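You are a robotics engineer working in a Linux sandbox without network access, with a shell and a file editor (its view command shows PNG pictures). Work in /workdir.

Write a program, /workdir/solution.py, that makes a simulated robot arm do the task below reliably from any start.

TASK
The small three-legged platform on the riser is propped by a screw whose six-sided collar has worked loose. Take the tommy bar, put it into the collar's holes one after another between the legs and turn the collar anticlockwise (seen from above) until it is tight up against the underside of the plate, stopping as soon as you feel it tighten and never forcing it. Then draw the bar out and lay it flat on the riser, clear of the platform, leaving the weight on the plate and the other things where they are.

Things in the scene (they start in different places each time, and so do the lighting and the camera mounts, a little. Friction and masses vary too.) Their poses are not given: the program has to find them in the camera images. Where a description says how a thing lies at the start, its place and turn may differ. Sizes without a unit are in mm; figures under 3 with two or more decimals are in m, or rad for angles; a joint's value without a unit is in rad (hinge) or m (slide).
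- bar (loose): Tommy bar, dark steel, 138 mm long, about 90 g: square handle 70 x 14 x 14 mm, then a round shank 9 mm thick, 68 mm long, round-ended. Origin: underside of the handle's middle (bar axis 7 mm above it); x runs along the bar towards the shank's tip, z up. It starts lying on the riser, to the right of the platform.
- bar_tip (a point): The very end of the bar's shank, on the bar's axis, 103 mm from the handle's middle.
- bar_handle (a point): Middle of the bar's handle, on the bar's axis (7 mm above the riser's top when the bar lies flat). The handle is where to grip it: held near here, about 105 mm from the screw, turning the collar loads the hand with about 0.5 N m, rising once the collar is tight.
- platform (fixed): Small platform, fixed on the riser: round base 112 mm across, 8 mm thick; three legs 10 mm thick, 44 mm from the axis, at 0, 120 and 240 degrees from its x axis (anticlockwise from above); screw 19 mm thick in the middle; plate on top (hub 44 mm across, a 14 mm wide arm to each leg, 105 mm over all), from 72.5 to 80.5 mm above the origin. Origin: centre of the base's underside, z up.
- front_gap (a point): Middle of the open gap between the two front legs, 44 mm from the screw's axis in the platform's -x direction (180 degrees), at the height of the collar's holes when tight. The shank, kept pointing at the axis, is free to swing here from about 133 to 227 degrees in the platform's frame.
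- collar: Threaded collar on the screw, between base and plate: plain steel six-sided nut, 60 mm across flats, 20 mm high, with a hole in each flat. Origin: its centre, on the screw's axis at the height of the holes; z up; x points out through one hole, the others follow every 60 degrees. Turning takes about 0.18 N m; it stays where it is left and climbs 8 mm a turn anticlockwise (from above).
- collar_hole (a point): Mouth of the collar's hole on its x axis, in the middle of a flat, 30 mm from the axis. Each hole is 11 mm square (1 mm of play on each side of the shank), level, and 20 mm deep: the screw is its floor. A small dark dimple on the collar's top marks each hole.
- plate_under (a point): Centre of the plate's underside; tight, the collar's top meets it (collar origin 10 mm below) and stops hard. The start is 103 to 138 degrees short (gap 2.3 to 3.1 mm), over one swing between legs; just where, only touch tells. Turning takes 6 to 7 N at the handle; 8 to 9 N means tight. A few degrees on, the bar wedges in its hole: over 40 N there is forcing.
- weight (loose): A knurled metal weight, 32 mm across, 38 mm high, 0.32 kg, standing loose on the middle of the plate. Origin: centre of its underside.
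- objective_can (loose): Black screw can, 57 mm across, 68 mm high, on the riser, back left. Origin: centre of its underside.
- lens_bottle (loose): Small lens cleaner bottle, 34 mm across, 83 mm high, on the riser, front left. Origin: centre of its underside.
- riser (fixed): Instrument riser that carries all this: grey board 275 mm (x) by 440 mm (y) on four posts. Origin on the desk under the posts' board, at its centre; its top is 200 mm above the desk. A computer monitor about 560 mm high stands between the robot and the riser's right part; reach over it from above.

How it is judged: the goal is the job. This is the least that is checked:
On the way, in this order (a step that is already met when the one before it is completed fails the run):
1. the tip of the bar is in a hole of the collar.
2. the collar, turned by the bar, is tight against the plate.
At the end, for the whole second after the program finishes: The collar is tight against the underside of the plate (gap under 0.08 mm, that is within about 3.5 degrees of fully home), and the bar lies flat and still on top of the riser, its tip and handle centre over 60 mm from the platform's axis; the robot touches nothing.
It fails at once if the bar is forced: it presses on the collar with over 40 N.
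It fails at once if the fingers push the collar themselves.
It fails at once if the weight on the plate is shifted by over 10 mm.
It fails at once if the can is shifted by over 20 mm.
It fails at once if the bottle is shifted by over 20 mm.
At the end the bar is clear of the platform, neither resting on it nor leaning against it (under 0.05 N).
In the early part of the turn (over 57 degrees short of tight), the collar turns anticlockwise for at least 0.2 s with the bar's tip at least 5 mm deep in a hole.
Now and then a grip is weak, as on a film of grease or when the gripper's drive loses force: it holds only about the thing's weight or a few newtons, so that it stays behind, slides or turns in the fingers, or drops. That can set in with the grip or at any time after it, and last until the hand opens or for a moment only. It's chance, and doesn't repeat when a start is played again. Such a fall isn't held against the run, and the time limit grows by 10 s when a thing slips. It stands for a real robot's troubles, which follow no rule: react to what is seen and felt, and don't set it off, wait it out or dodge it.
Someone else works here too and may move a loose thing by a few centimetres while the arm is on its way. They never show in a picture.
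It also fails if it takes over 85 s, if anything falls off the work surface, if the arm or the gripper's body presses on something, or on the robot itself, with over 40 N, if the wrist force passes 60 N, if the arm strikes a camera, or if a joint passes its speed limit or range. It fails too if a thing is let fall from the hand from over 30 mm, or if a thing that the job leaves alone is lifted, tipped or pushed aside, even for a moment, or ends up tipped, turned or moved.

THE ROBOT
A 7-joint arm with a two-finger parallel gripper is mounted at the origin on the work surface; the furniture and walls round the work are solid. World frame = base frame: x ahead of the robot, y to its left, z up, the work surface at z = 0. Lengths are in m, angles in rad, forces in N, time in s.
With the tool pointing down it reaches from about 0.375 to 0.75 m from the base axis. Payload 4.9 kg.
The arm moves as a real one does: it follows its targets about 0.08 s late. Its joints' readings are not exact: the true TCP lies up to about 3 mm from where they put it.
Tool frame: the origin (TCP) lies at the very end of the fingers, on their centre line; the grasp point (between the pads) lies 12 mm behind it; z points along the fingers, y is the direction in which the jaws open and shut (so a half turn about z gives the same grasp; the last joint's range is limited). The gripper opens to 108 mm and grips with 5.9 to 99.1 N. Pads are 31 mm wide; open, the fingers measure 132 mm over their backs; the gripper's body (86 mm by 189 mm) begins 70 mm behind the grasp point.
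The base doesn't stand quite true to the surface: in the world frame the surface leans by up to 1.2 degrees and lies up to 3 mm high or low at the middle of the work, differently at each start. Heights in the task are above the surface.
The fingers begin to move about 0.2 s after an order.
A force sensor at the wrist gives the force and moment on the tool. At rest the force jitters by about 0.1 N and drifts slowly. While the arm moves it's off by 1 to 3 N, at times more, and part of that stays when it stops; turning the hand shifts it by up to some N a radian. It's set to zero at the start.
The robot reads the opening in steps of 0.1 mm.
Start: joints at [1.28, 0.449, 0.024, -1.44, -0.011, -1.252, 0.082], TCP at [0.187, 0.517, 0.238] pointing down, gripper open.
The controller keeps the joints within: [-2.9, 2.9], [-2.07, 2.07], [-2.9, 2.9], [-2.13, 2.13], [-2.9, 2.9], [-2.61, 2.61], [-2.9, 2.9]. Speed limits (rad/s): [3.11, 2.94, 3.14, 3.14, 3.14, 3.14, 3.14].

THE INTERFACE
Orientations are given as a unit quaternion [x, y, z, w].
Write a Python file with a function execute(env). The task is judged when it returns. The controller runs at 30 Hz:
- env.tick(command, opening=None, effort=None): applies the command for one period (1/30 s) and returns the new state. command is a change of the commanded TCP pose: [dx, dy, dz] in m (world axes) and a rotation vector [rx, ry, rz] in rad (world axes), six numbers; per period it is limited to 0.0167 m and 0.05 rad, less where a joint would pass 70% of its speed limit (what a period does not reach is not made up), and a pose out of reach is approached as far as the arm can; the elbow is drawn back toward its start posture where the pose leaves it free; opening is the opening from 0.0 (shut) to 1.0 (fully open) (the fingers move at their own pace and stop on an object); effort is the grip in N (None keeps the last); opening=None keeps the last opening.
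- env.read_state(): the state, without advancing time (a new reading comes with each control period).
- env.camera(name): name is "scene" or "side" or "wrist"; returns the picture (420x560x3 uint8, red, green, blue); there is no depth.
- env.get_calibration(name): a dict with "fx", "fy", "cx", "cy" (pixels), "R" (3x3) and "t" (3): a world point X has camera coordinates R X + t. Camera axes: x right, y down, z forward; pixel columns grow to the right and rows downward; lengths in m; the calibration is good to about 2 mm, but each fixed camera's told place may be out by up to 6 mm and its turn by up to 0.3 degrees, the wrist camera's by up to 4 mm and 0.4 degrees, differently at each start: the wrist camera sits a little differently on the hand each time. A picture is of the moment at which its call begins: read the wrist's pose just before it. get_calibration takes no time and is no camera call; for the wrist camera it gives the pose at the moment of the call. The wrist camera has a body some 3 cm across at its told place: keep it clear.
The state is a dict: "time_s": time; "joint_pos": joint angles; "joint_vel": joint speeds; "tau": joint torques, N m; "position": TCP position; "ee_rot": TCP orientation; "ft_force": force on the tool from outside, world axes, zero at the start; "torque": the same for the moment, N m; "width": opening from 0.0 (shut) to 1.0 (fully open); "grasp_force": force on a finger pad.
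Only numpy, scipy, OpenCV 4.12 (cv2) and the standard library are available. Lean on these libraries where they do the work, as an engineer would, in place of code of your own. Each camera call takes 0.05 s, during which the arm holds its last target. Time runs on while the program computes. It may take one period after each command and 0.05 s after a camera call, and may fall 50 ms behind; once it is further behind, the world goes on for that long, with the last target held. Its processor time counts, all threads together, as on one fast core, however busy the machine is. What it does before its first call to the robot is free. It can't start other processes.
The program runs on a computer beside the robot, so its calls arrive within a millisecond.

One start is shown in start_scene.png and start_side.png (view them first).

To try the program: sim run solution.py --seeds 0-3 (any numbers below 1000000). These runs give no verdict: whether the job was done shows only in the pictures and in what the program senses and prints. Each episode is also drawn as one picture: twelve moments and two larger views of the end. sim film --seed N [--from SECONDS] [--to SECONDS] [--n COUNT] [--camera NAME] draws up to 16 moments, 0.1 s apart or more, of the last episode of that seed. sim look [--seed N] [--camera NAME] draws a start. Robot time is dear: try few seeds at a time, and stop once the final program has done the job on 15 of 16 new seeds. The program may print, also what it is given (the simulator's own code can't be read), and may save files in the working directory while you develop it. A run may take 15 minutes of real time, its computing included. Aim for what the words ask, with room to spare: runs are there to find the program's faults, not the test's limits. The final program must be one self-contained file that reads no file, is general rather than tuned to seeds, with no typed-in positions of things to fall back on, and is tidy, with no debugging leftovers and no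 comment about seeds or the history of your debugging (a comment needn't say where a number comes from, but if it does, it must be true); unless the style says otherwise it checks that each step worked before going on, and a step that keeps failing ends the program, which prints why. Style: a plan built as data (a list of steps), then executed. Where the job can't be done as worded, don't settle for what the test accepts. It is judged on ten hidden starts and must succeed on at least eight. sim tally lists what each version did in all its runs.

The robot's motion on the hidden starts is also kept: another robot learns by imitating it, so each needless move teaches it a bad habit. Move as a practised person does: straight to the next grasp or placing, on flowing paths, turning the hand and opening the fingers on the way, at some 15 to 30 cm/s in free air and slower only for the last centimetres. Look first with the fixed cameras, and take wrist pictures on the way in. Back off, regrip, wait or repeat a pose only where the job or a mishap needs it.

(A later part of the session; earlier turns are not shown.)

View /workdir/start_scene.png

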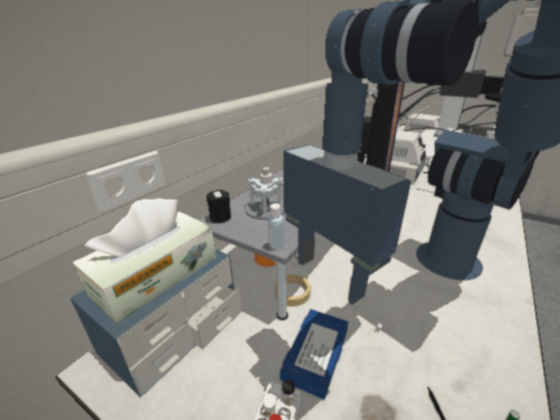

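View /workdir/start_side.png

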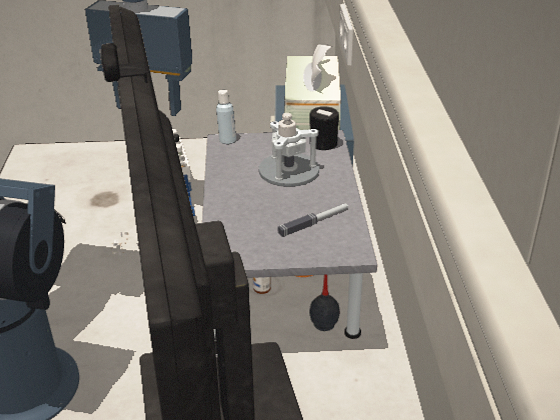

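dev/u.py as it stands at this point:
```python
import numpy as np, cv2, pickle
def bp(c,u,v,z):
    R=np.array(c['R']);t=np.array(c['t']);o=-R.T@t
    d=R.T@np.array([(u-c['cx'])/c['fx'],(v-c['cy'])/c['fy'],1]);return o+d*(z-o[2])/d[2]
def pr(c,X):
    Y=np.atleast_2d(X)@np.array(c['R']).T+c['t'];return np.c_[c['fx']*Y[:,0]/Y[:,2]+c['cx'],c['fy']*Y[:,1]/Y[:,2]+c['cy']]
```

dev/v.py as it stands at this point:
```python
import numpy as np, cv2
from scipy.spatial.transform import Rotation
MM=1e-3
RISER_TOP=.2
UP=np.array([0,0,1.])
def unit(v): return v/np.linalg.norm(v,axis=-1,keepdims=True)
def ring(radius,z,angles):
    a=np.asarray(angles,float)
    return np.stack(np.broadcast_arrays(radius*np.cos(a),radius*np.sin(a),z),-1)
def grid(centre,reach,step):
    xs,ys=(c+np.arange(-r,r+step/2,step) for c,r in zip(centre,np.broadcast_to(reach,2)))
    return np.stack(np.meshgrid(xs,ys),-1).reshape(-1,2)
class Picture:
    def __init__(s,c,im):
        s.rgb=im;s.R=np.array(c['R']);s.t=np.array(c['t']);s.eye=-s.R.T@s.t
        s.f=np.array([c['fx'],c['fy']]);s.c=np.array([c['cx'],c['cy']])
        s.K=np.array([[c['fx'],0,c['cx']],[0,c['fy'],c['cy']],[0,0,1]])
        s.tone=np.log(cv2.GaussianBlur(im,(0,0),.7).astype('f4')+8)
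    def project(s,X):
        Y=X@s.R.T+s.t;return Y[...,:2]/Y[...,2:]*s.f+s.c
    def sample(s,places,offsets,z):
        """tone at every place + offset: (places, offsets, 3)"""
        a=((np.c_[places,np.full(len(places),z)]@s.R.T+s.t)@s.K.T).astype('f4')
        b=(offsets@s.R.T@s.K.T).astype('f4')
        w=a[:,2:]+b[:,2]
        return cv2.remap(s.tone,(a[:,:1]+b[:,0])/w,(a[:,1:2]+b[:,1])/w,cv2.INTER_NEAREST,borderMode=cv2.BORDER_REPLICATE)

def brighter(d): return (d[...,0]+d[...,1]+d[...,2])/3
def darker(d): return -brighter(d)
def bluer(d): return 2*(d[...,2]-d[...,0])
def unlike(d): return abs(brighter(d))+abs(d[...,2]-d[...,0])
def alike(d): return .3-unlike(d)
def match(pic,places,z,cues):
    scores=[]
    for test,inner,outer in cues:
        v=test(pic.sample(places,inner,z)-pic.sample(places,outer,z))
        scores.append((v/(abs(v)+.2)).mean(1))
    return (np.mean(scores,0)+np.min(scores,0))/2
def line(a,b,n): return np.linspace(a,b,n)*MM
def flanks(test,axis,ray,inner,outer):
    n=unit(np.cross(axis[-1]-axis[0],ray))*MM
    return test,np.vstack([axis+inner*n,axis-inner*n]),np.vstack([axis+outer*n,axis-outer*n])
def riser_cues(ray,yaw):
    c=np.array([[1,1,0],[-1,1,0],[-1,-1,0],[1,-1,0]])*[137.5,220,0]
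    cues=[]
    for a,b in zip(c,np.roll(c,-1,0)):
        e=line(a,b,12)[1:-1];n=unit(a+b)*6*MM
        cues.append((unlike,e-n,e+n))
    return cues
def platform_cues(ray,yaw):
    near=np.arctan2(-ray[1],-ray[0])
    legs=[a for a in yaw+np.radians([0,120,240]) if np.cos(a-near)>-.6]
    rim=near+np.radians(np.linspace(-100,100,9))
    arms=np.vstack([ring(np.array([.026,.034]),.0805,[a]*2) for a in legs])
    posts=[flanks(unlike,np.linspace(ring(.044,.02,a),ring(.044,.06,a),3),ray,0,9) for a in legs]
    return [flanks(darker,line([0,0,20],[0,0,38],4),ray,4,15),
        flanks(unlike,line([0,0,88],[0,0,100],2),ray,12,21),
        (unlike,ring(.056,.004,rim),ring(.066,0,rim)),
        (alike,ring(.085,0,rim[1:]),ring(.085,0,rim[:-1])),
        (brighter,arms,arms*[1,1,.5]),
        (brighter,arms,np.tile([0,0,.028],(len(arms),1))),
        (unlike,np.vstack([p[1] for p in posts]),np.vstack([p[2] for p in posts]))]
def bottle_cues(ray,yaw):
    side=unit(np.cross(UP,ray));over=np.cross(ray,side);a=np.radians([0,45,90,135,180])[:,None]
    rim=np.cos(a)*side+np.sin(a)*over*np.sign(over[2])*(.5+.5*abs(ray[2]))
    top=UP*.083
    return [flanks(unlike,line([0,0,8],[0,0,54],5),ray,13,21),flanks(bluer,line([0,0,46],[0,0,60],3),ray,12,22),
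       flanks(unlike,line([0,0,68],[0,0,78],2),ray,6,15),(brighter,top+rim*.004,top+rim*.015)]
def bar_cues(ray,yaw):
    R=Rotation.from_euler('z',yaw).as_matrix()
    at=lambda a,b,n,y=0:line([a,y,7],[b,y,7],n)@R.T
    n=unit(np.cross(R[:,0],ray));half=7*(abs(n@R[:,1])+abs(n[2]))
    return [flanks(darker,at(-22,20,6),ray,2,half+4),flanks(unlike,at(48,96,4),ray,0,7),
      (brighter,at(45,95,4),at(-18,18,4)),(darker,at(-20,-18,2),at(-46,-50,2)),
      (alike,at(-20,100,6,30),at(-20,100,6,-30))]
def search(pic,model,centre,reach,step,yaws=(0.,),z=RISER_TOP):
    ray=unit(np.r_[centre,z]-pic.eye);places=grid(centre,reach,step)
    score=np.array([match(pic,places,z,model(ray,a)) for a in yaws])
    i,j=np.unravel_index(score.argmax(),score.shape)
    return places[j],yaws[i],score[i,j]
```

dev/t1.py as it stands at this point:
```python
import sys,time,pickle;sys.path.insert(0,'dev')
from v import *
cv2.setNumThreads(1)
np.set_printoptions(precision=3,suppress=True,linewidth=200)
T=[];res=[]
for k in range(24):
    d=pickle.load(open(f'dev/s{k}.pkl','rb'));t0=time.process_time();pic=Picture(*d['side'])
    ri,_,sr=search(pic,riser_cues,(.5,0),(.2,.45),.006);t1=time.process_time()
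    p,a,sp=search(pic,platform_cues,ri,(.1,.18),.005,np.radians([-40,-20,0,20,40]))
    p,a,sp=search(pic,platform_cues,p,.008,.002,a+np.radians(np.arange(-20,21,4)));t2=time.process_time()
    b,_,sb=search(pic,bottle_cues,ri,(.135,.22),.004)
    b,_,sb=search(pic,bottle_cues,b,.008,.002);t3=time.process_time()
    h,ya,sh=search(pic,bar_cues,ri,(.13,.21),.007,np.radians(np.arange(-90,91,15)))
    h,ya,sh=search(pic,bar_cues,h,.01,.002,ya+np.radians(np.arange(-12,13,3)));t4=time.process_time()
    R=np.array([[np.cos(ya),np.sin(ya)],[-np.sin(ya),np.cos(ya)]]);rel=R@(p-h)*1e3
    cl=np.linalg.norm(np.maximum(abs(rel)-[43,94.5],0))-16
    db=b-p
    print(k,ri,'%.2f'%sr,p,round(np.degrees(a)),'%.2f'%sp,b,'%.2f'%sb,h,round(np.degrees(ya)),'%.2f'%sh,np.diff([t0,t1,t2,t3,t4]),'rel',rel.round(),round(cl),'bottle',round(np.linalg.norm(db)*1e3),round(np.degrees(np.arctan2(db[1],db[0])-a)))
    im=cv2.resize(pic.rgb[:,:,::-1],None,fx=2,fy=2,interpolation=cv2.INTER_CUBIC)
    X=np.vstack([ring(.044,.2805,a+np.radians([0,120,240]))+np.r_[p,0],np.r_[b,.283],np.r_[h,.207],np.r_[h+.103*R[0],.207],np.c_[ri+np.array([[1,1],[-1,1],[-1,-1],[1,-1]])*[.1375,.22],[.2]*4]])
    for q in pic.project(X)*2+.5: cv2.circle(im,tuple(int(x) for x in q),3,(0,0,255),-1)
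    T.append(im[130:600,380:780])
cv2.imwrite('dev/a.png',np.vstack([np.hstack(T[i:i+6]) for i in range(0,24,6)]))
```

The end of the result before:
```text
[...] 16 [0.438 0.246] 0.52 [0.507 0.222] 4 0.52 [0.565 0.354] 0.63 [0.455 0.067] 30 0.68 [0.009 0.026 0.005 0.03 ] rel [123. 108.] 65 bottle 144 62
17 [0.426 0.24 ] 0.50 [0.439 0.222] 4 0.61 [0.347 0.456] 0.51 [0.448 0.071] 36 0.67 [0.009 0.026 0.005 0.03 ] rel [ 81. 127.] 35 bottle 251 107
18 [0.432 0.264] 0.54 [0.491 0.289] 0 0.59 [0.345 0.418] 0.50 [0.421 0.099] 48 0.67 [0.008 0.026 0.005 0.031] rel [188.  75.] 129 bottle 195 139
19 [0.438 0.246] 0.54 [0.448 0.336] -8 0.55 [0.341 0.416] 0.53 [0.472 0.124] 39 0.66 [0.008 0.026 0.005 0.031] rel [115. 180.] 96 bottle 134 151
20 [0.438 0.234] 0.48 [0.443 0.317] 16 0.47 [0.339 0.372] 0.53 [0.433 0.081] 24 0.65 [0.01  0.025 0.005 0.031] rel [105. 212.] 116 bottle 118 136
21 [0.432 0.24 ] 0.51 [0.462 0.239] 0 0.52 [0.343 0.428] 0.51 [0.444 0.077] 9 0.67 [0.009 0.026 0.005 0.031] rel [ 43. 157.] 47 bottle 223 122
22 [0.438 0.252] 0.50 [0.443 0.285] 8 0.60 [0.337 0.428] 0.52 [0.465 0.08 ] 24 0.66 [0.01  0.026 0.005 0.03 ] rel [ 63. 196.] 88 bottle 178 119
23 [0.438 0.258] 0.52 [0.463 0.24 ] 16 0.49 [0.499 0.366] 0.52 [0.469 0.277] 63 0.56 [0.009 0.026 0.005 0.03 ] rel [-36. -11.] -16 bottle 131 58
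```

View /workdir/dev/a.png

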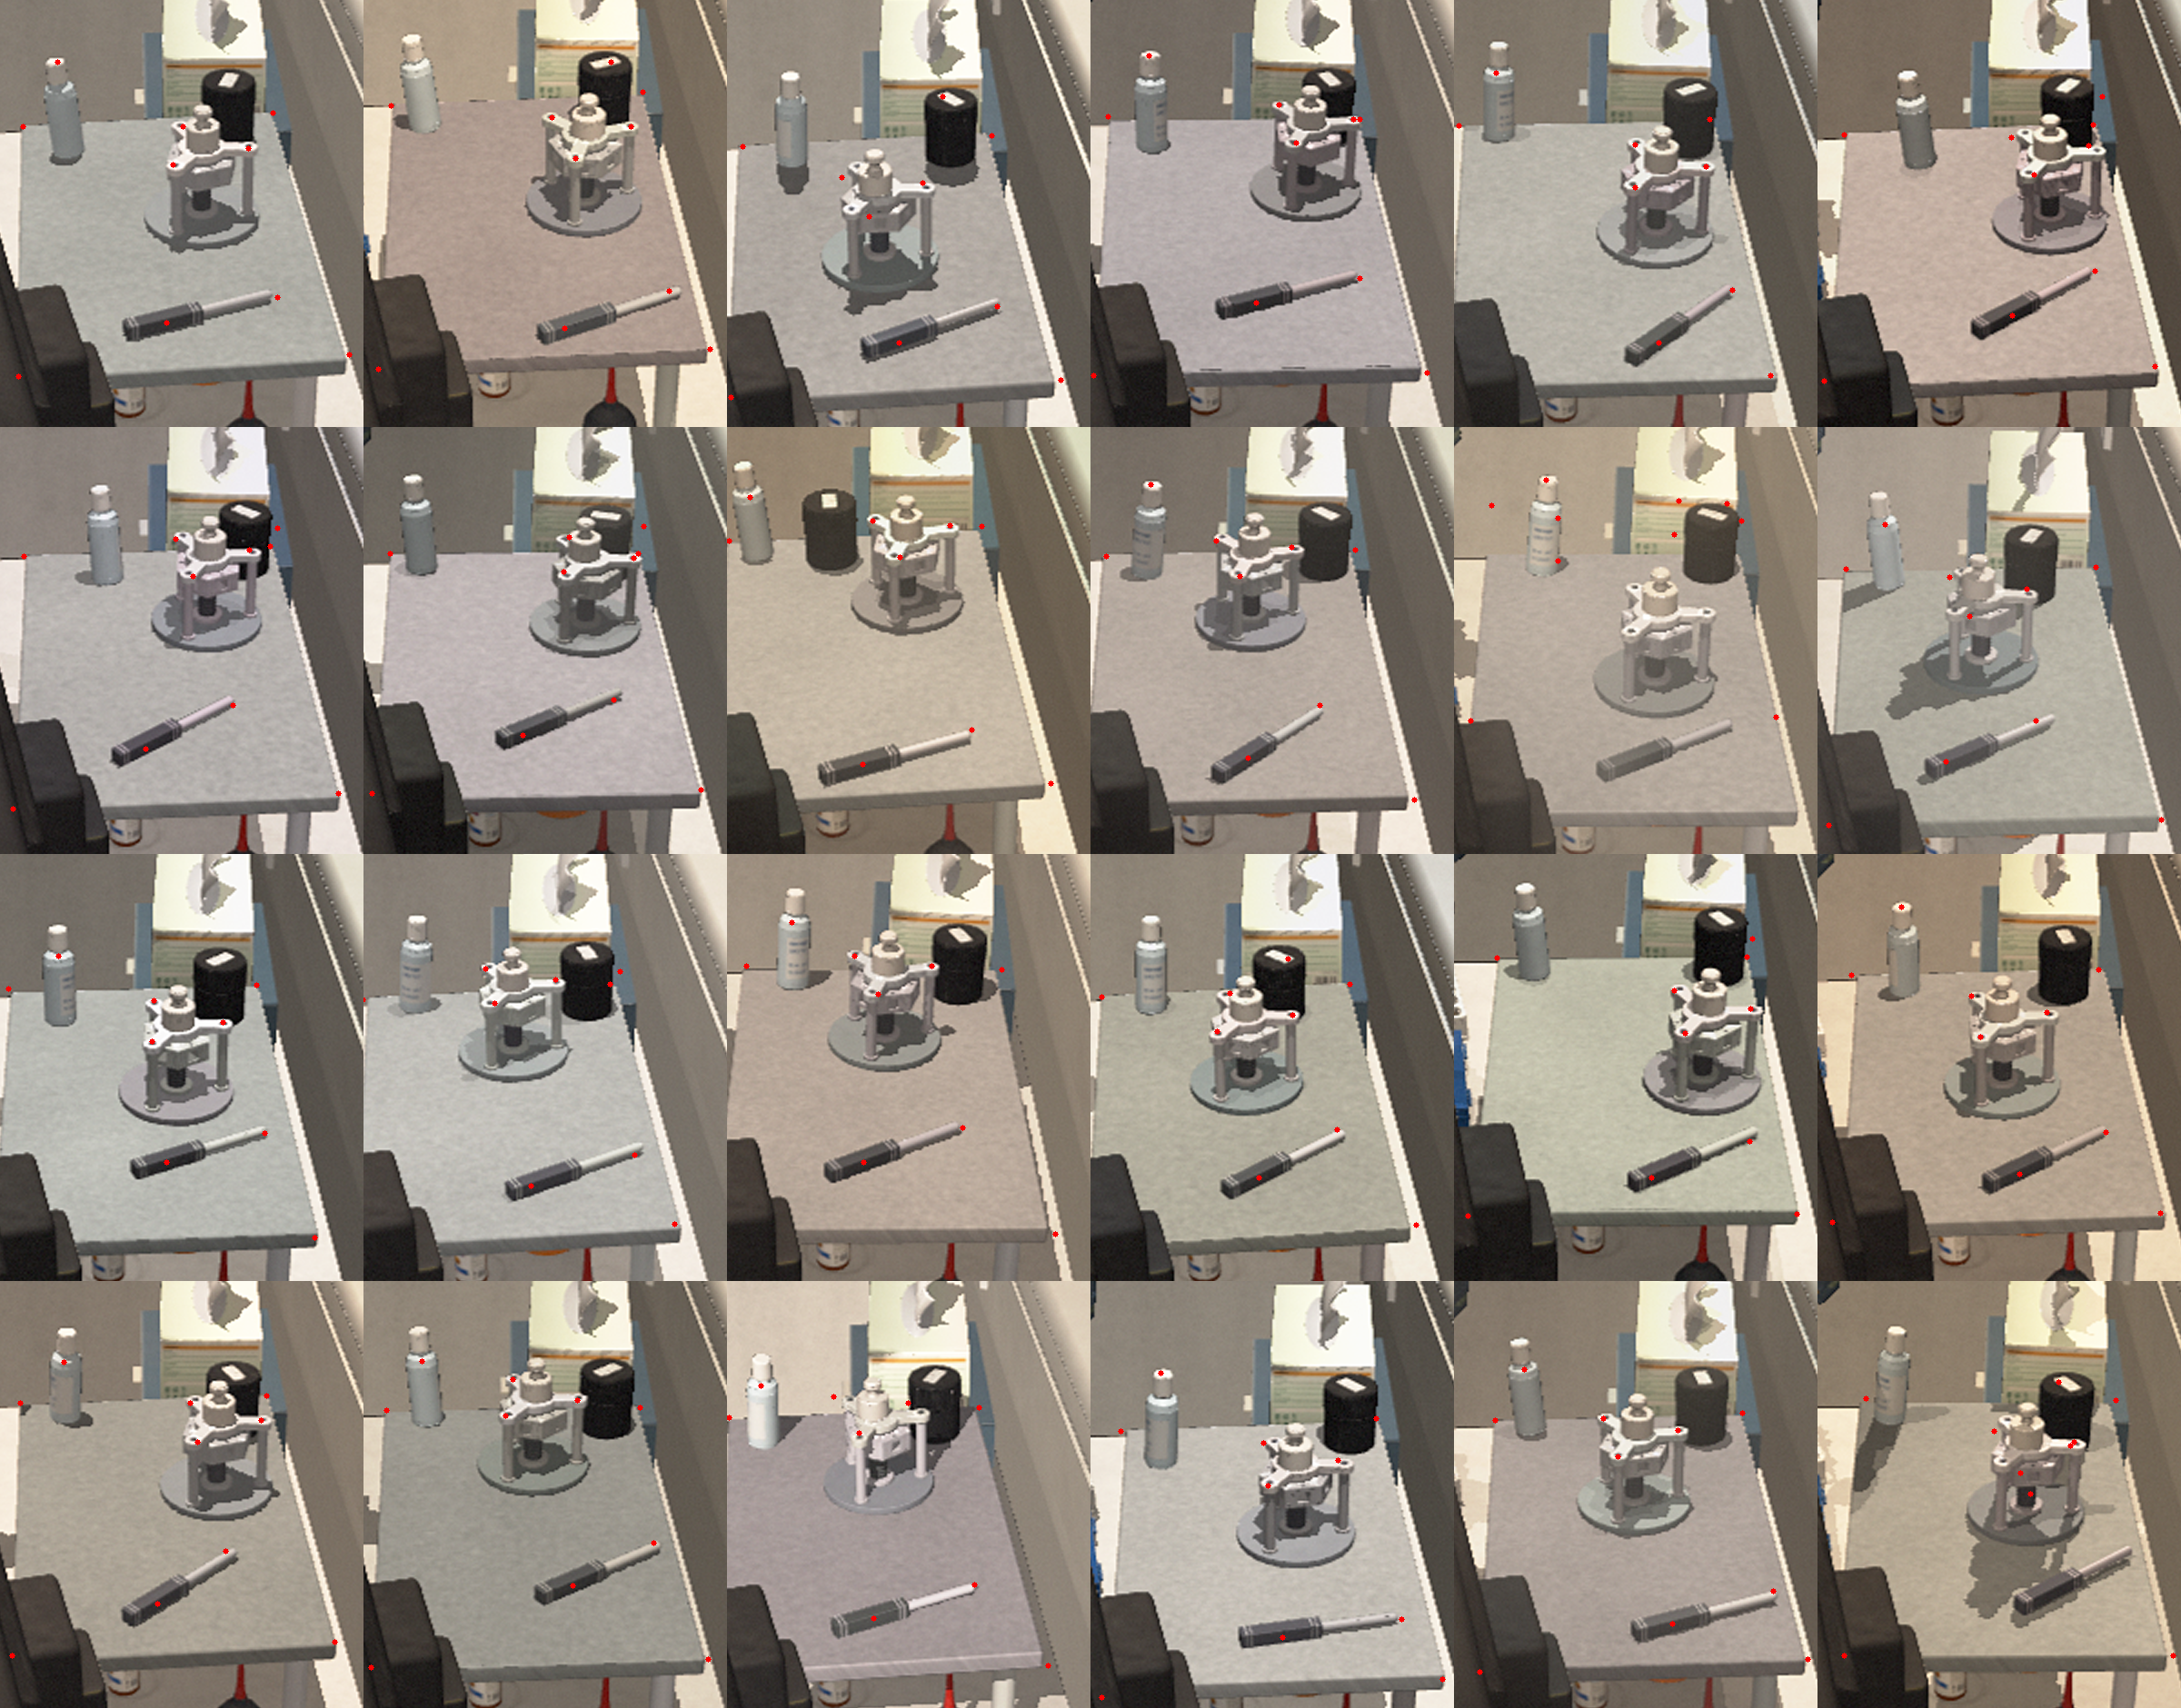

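```bash
cd /workdir; python3 - <<'E'
s=open('dev/v.py').read()
s=s.replace("return (np.mean(scores,0)+np.min(scores,0))/2","return .75*np.mean(scores,0)+.25*np.min(scores,0)")
s=s.replace("""        cues.append((unlike,e-n,e+n))
    return cues""","""        inner.append(e-n);outer.append(e+n)
    inner,outer=np.vstack(inner),np.vstack(outer)
    return [(unlike,inner,outer),(alike,inner,np.roll(inner,7,0)*.9)]""").replace("    cues=[]\n","    inner,outer=[],[]\n")
a=s.index("    top=UP*.083");b=s.index("def bar_cues")
s=s[:a]+"""    top=UP*.083
    body,cap=line([0,0,44],[0,0,54],3),line([0,0,70],[0,0,80],3)
    return [flanks(unlike,line([0,0,8],[0,0,54],5),ray,13,21),(bluer,body,cap),
       flanks(unlike,cap,ray,6,15),flanks(alike,cap,ray,15,26),(brighter,top+rim*.004,top+rim*.016)]
"""+s[b:]
s=s.replace("    return places[j],yaws[i],score[i,j]","    far=np.linalg.norm(places-places[j],axis=1)>.03\n    search.m=score[i,j]-score[:,far].max() if far.any() else search.m\n    return places[j],yaws[i],score[i,j]")
open('dev/v.py','w').write(s)
t=open('dev/t1.py').read()
t=t.replace("bottle_cues,ri,(.135,.22),.004)","bottle_cues,ri+[-.065,.12],(.065,.11),.003);M.append(search.m)")
t=t.replace("bar_cues,ri,(.13,.21),.007,np.radians(np.arange(-90,91,15)))","bar_cues,(ri[0],(ri[1]-.22+p[1]-.06)/2),(.13,(p[1]-.06-ri[1]+.22)/2),.006,np.radians(np.arange(-180,180,15)));M.append(search.m)")
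t=t.replace(";t1=time",";M=[search.m];t1=time").replace(";t2=time",";M.append(search.m);t2=time").replace("np.diff([t0,t1,t2,t3,t4])","round(t4-t0,2),np.array(M)")
open('dev/t1.py','w').write(t)
E
OMP_NUM_THREADS=1 python3 dev/t1.py
```

View /workdir/dev/a.png

```text
0 [0.438 0.252] 0.24 [0.475 0.259] -12 0.65 [0.341 0.459] 0.54 [0.424 0.084] 15 0.71 0.09 [0.019 0.19  0.189 0.146] rel [ 95. 156.] 64 bottle 241 136
1 [0.444 0.372] 0.28 [0.499 0.244] 20 0.56 [0.337 0.45 ] 0.55 [0.506 0.188] -3 0.39 0.07 [0.012 0.064 0.166 0.052] rel [-10.  56.] -16 bottle 262 108
2 [0.438 0.252] 0.28 [0.44  0.218] 12 0.60 [0.359 0.472] 0.52 [0.45 0.09] 24 0.70 0.08 [0.025 0.072 0.15  0.09 ] rel [ 43. 121.] 11 bottle 267 96
3 [0.438 0.24 ] 0.29 [0.499 0.298] 8 0.62 [0.345 0.433] 0.59 [0.438 0.102] 21 0.72 0.09 [0.022 0.136 0.208 0.119] rel [127. 161.] 91 bottle 205 131
4 [0.438 0.252] 0.26 [0.489 0.241] 0 0.59 [0.339 0.487] 0.53 [0.478 0.072] 45 0.70 0.08 [0.031 0.147 0.159 0.187] rel [127. 112.] 70 bottle 288 121
5 [0.432 0.258] 0.22 [0.502 0.268] -8 0.60 [0.371 0.441] 0.55 [0.45  0.098] 39 0.74 0.08 [0.021 0.149 0.225 0.104] rel [147.  99.] 89 bottle 217 135
6 [0.45  0.258] 0.32 [0.495 0.318] 4 0.65 [0.393 0.469] 0.56 [0.424 0.106] 36 0.72 0.09 [0.085 0.19  0.123 0.129] rel [182. 130.] 127 bottle 182 120
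7 [0.432 0.228] 0.24 [0.496 0.308] -4 0.57 [0.325 0.446] 0.38 [0.434 0.112] 36 0.72 0.09 [0.03  0.156 0.047 0.112] rel [165. 122.] 109 bottle 220 145
8 [0.438 0.342] 0.30 [0.488 0.309] 12 0.62 [0.332 0.471] 0.56 [0.49  0.252] 0 0.42 0.08 [0.013 0.148 0.158 0.063] rel [-2. 57.] -16 bottle 225 122
9 [0.432 0.384] 0.21 [0.45  0.316] 4 0.65 [0.353 0.471] 0.54 [0.462 0.26 ] 9 0.43 0.08 [0.005 0.153 0.273 0.039] rel [-3. 57.] -16 bottle 183 118
10 [0.534 0.09 ] 0.30 [0.47  0.218] -4 0.47 [0.46  0.257] 0.43 [0.448 0.098] 30 0.64 0.1 [0.001 0.007 0.075 0.165] rel [79. 93.] 20 bottle 40 108
11 [0.438 0.366] 0.40 [0.48  0.469] 16 0.52 [0.341 0.48 ] 0.50 [0.448 0.318] 63 0.52 0.09 [0.096 0.021 0.154 0.014] rel [149.  40.] 90 bottle 139 159
12 [0.426 0.252] 0.23 [0.459 0.259] -4 0.67 [0.346 0.447] 0.61 [0.446 0.134] 24 0.73 0.08 [0.038 0.157 0.202 0.162] rel [ 63. 109.] 8 bottle 219 125
13 [ 0.558 -0.216] 0.21 [ 0.493 -0.102] -20 0.48 [ 0.493 -0.141] 0.44 [ 0.678 -0.288] 102 0.38 0.09 [0.015 0.064 0.002 0.026] rel [220. 142.] 168 bottle 39 -70
14 [0.432 0.372] 0.28 [0.442 0.312] 12 0.62 [0.35  0.471] 0.58 [0.5   0.148] 36 0.43 0.07 [0.001 0.146 0.184 0.008] rel [ 49. 167.] 57 bottle 184 108
15 [0.432 0.354] 0.35 [0.45  0.259] -12 0.63 [0.359 0.474] 0.58 [0.452 0.2  ] -171 0.45 0.07 [0.011 0.031 0.214 0.112] rel [ -7. -59.] -16 bottle 233 125
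16 [0.456 0.252] 0.18 [0.508 0.222] 4 0.58 [0.335 0.463] 0.56 [0.47  0.076] 33 0.72 0.07 [0.    0.078 0.195 0.186] rel [111. 102.] 53 bottle 297 122
17 [0.432 0.354] 0.26 [0.442 0.219] 4 0.62 [0.35  0.454] 0.53 [0.424 0.164] -24 0.44 0.06 [0.017 0.121 0.186 0.086] rel [-6. 58.] -16 bottle 252 107
18 [0.432 0.384] 0.30 [0.492 0.287] 0 0.63 [0.347 0.484] 0.54 [0.49  0.162] 57 0.40 0.07 [0.001 0.174 0.241 0.02 ] rel [106.  66.] 47 bottle 245 126
19 [0.438 0.39 ] 0.27 [0.45  0.335] 16 0.59 [0.336 0.49 ] 0.56 [0.456 0.282] -168 0.45 0.08 [0.018 0.095 0.147 0.113] rel [ -5. -53.] -16 bottle 192 110
20 [ 0.564 -0.168] 0.29 [ 0.494 -0.11 ] 40 0.41 [ 0.515 -0.105] 0.42 [ 0.67 -0.32] 90 0.40 0.09 [0.003 0.003 0.001 0.03 ] rel [210. 176.] 170 bottle 22 -27
21 [0.438 0.336] 0.20 [0.463 0.236] 0 0.58 [0.344 0.427] 0.53 [0.304 0.138] 18 0.36 0.07 [0.011 0.09  0.246 0.015] rel [182.  44.] 123 bottle 225 122
22 [0.438 0.39 ] 0.29 [0.443 0.285] 8 0.63 [0.332 0.496] 0.52 [0.448 0.226] 3 0.38 0.07 [0.067 0.187 0.197 0.051] rel [-2. 59.] -16 bottle 238 110
23 [0.564 0.366] 0.29 [0.462 0.239] 16 0.56 [0.556 0.544] 0.43 [0.526 0.146] -135 0.50 0.07 [0.061 0.024 0.031 0.146] rel [ -21. -111.] 1 bottle 319 57
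```

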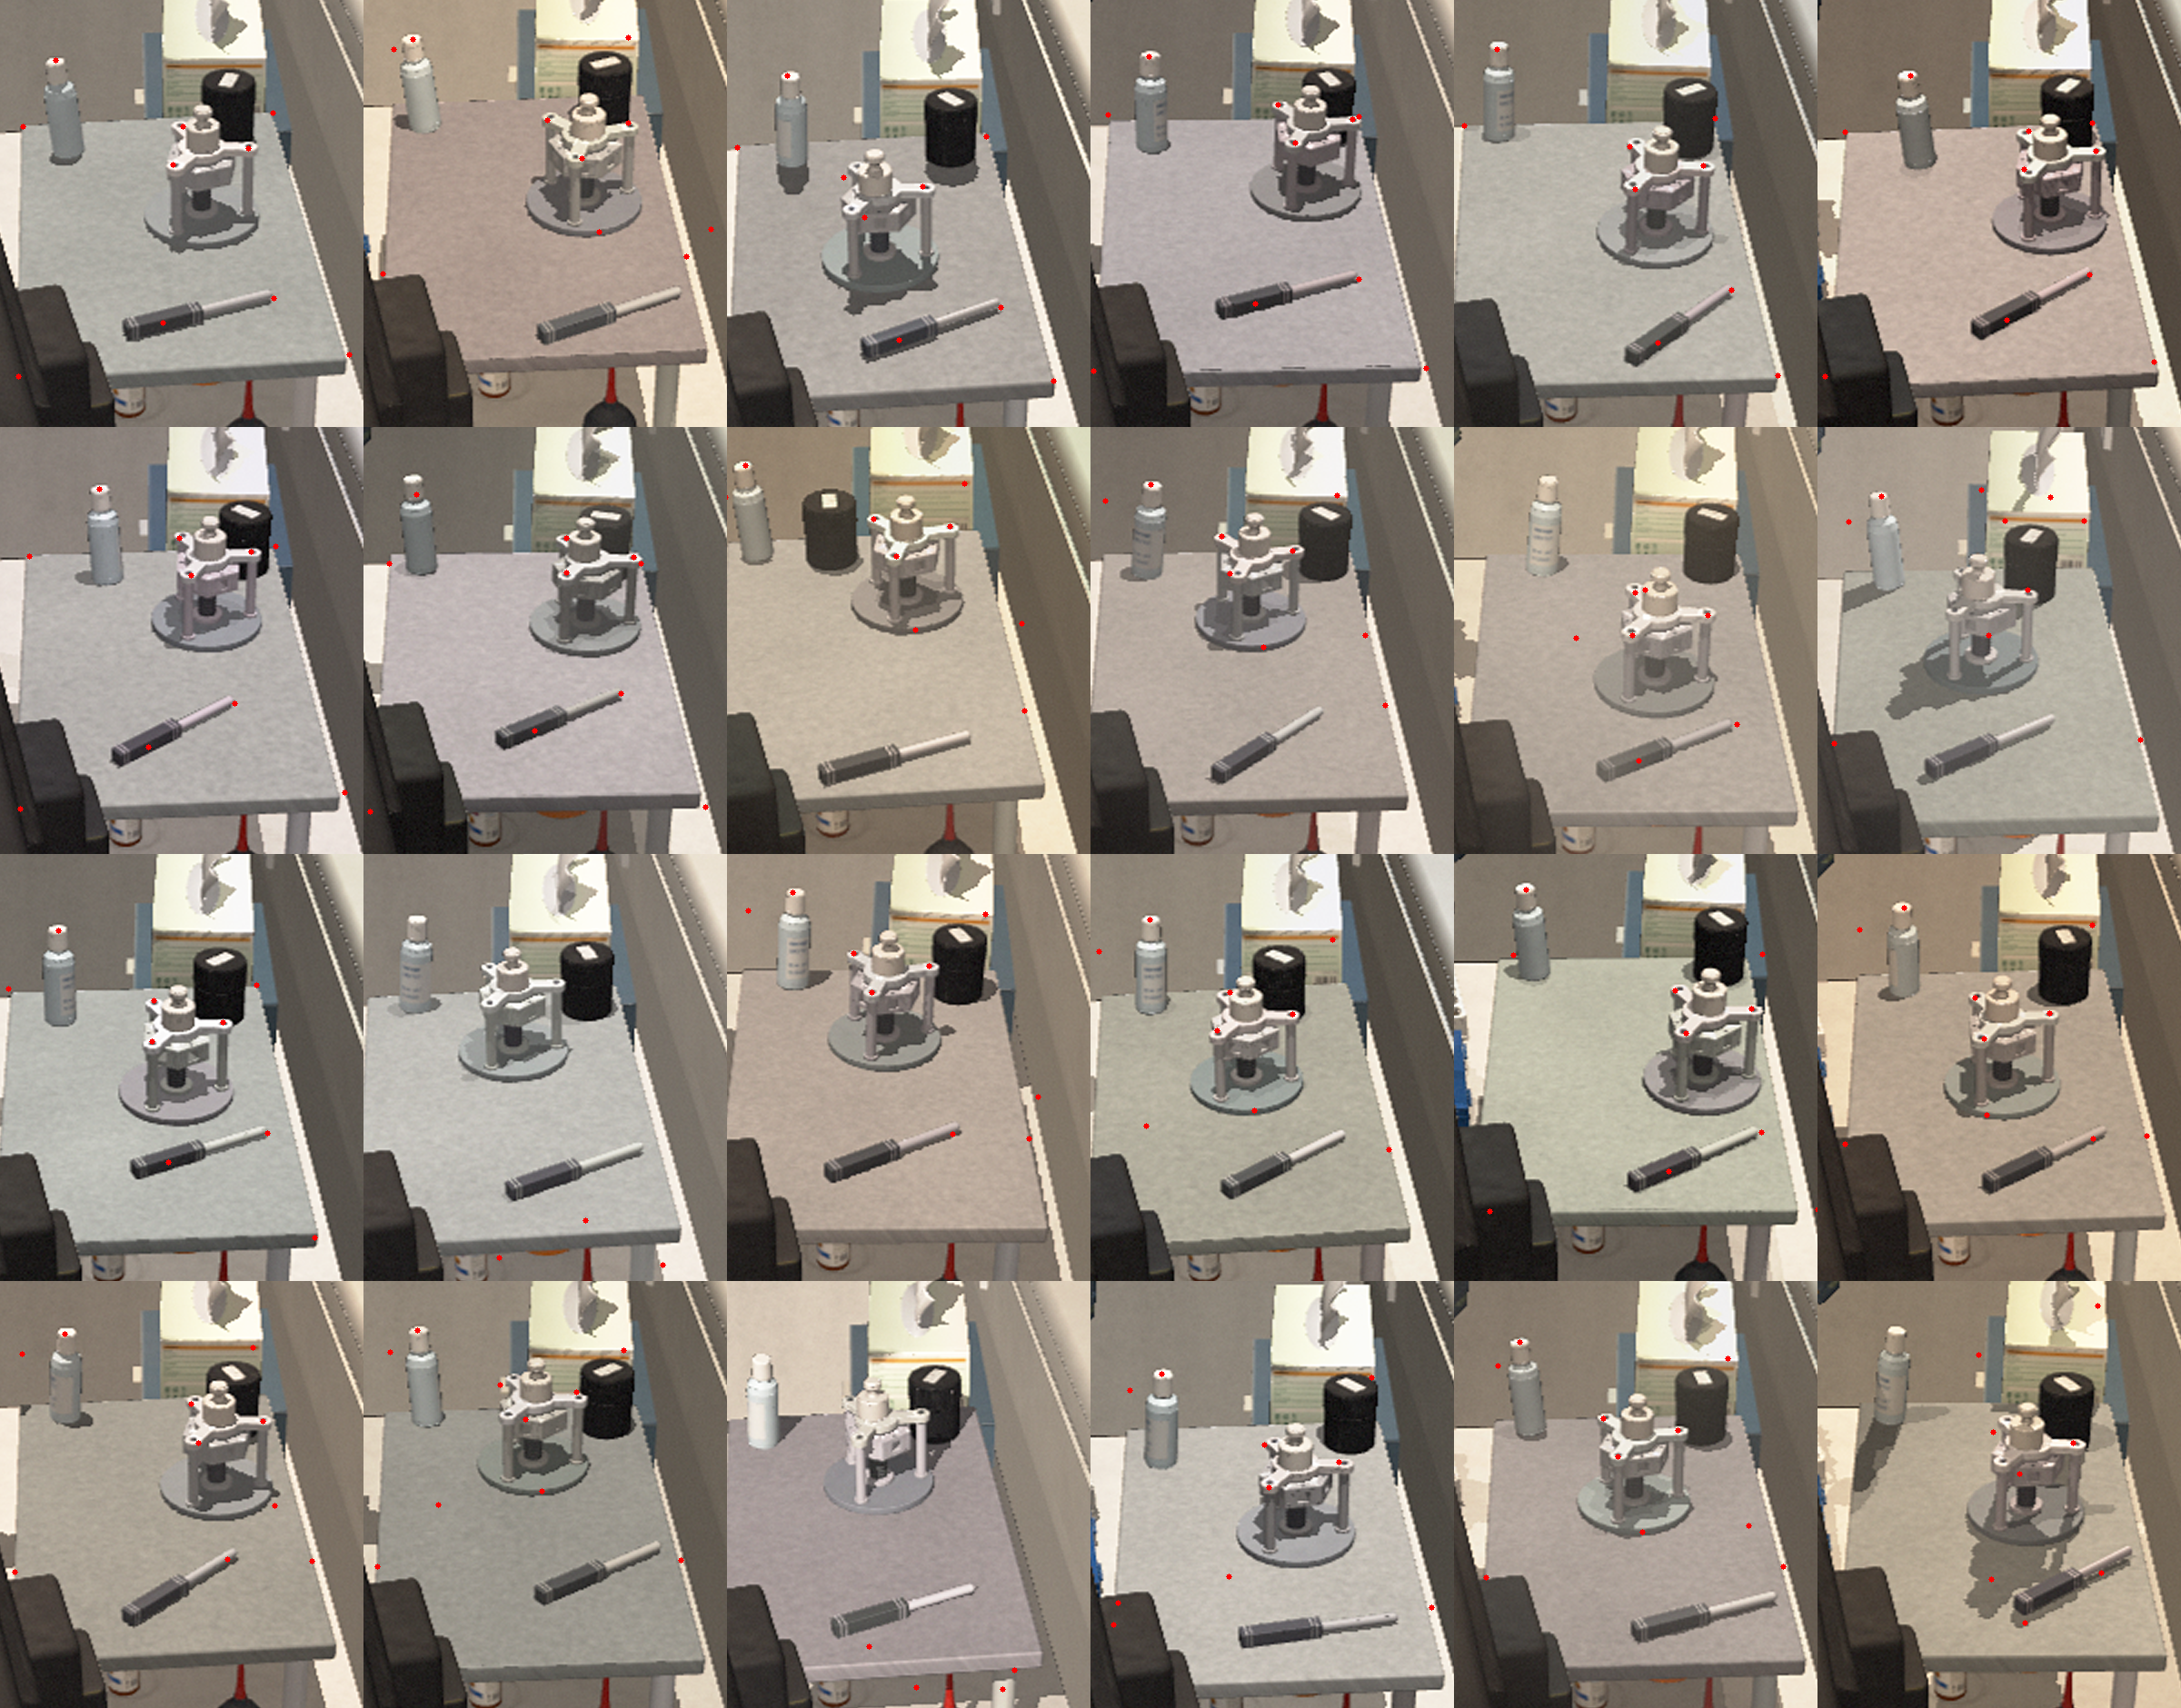

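```bash
cd /workdir; cat > dev/t2.py <<'E'
import sys,time,pickle;sys.path.insert(0,'dev')
from v import *
from u import bp
np.set_printoptions(precision=3,suppress=True,linewidth=200)
log,pics=pickle.load(open('dev/e1.pkl','rb'))
w=[p for p in pics if p[0]=='wrist'];sc=[p for p in pics if p[0]=='scene']
def tri(obs):
    A=np.zeros((3,3));b=np.zeros(3)
    for c,u,v in obs:
        o=-c['R'].T@c['t'];d=unit(bp(c,u,v,0)-o);M=np.eye(3)-np.outer(d,d);A+=M;b+=M@o
    return np.linalg.solve(A,b)
k=1.0204/8
print(tri([(w[1][2],120+218*k-.5,130+517*k-.5),(pics[0][2],180+202/5-.5,70+146/5-.5),(sc[2][2],190+(2245-1568)*k-.5,140+432*k-.5)]))
P=[Picture(*pickle.load(open(f'dev/s{k}.pkl','rb'))['side']) for k in range(24)]
c=np.array([[1,1,0],[-1,1,0],[-1,-1,0],[1,-1,0]])*[137.5,220,0]
def mk(off,mode):
  def f(ray,yaw):
    cues=[];I=[]
    for a,b in zip(c,np.roll(c,-1,0)):
        e=line(a,b,14)[1:-1];n=unit(a+b)*off*MM
        cues.append((unlike,e-n,e+n));I.append(e-n)
    if mode>=1: cues[2]=(brighter,cues[2][1],cues[2][2])
    if mode>=2:
        I=np.vstack(I);cues.append((alike,I,np.roll(I,1,0)*.95))
    return cues
  return f
for off in (6,9):
  for mode in (0,1,2):
    r=[(search(p,mk(off,mode),(.5,0),(.2,.45),.006)[0],search.m) for p in P]
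    print(off,mode,sum(np.linalg.norm(a-[.436,.25])<.025 for a,_ in r),np.sort([m for _,m in r])[:8])
E
python3 dev/t2.py
```

```text
[0.34  0.401 0.309]
6 0 23 [0.006 0.023 0.026 0.046 0.056 0.056 0.062 0.064]
6 1 24 [0.047 0.048 0.052 0.069 0.086 0.09  0.097 0.098]
6 2 24 [0.045 0.048 0.054 0.055 0.059 0.06  0.061 0.065]
9 0 24 [0.047 0.048 0.049 0.049 0.05  0.07  0.071 0.085]
9 1 24 [0.054 0.088 0.088 0.094 0.102 0.103 0.108 0.111]
9 2 24 [0.061 0.073 0.074 0.077 0.092 0.097 0.098 0.098]
```

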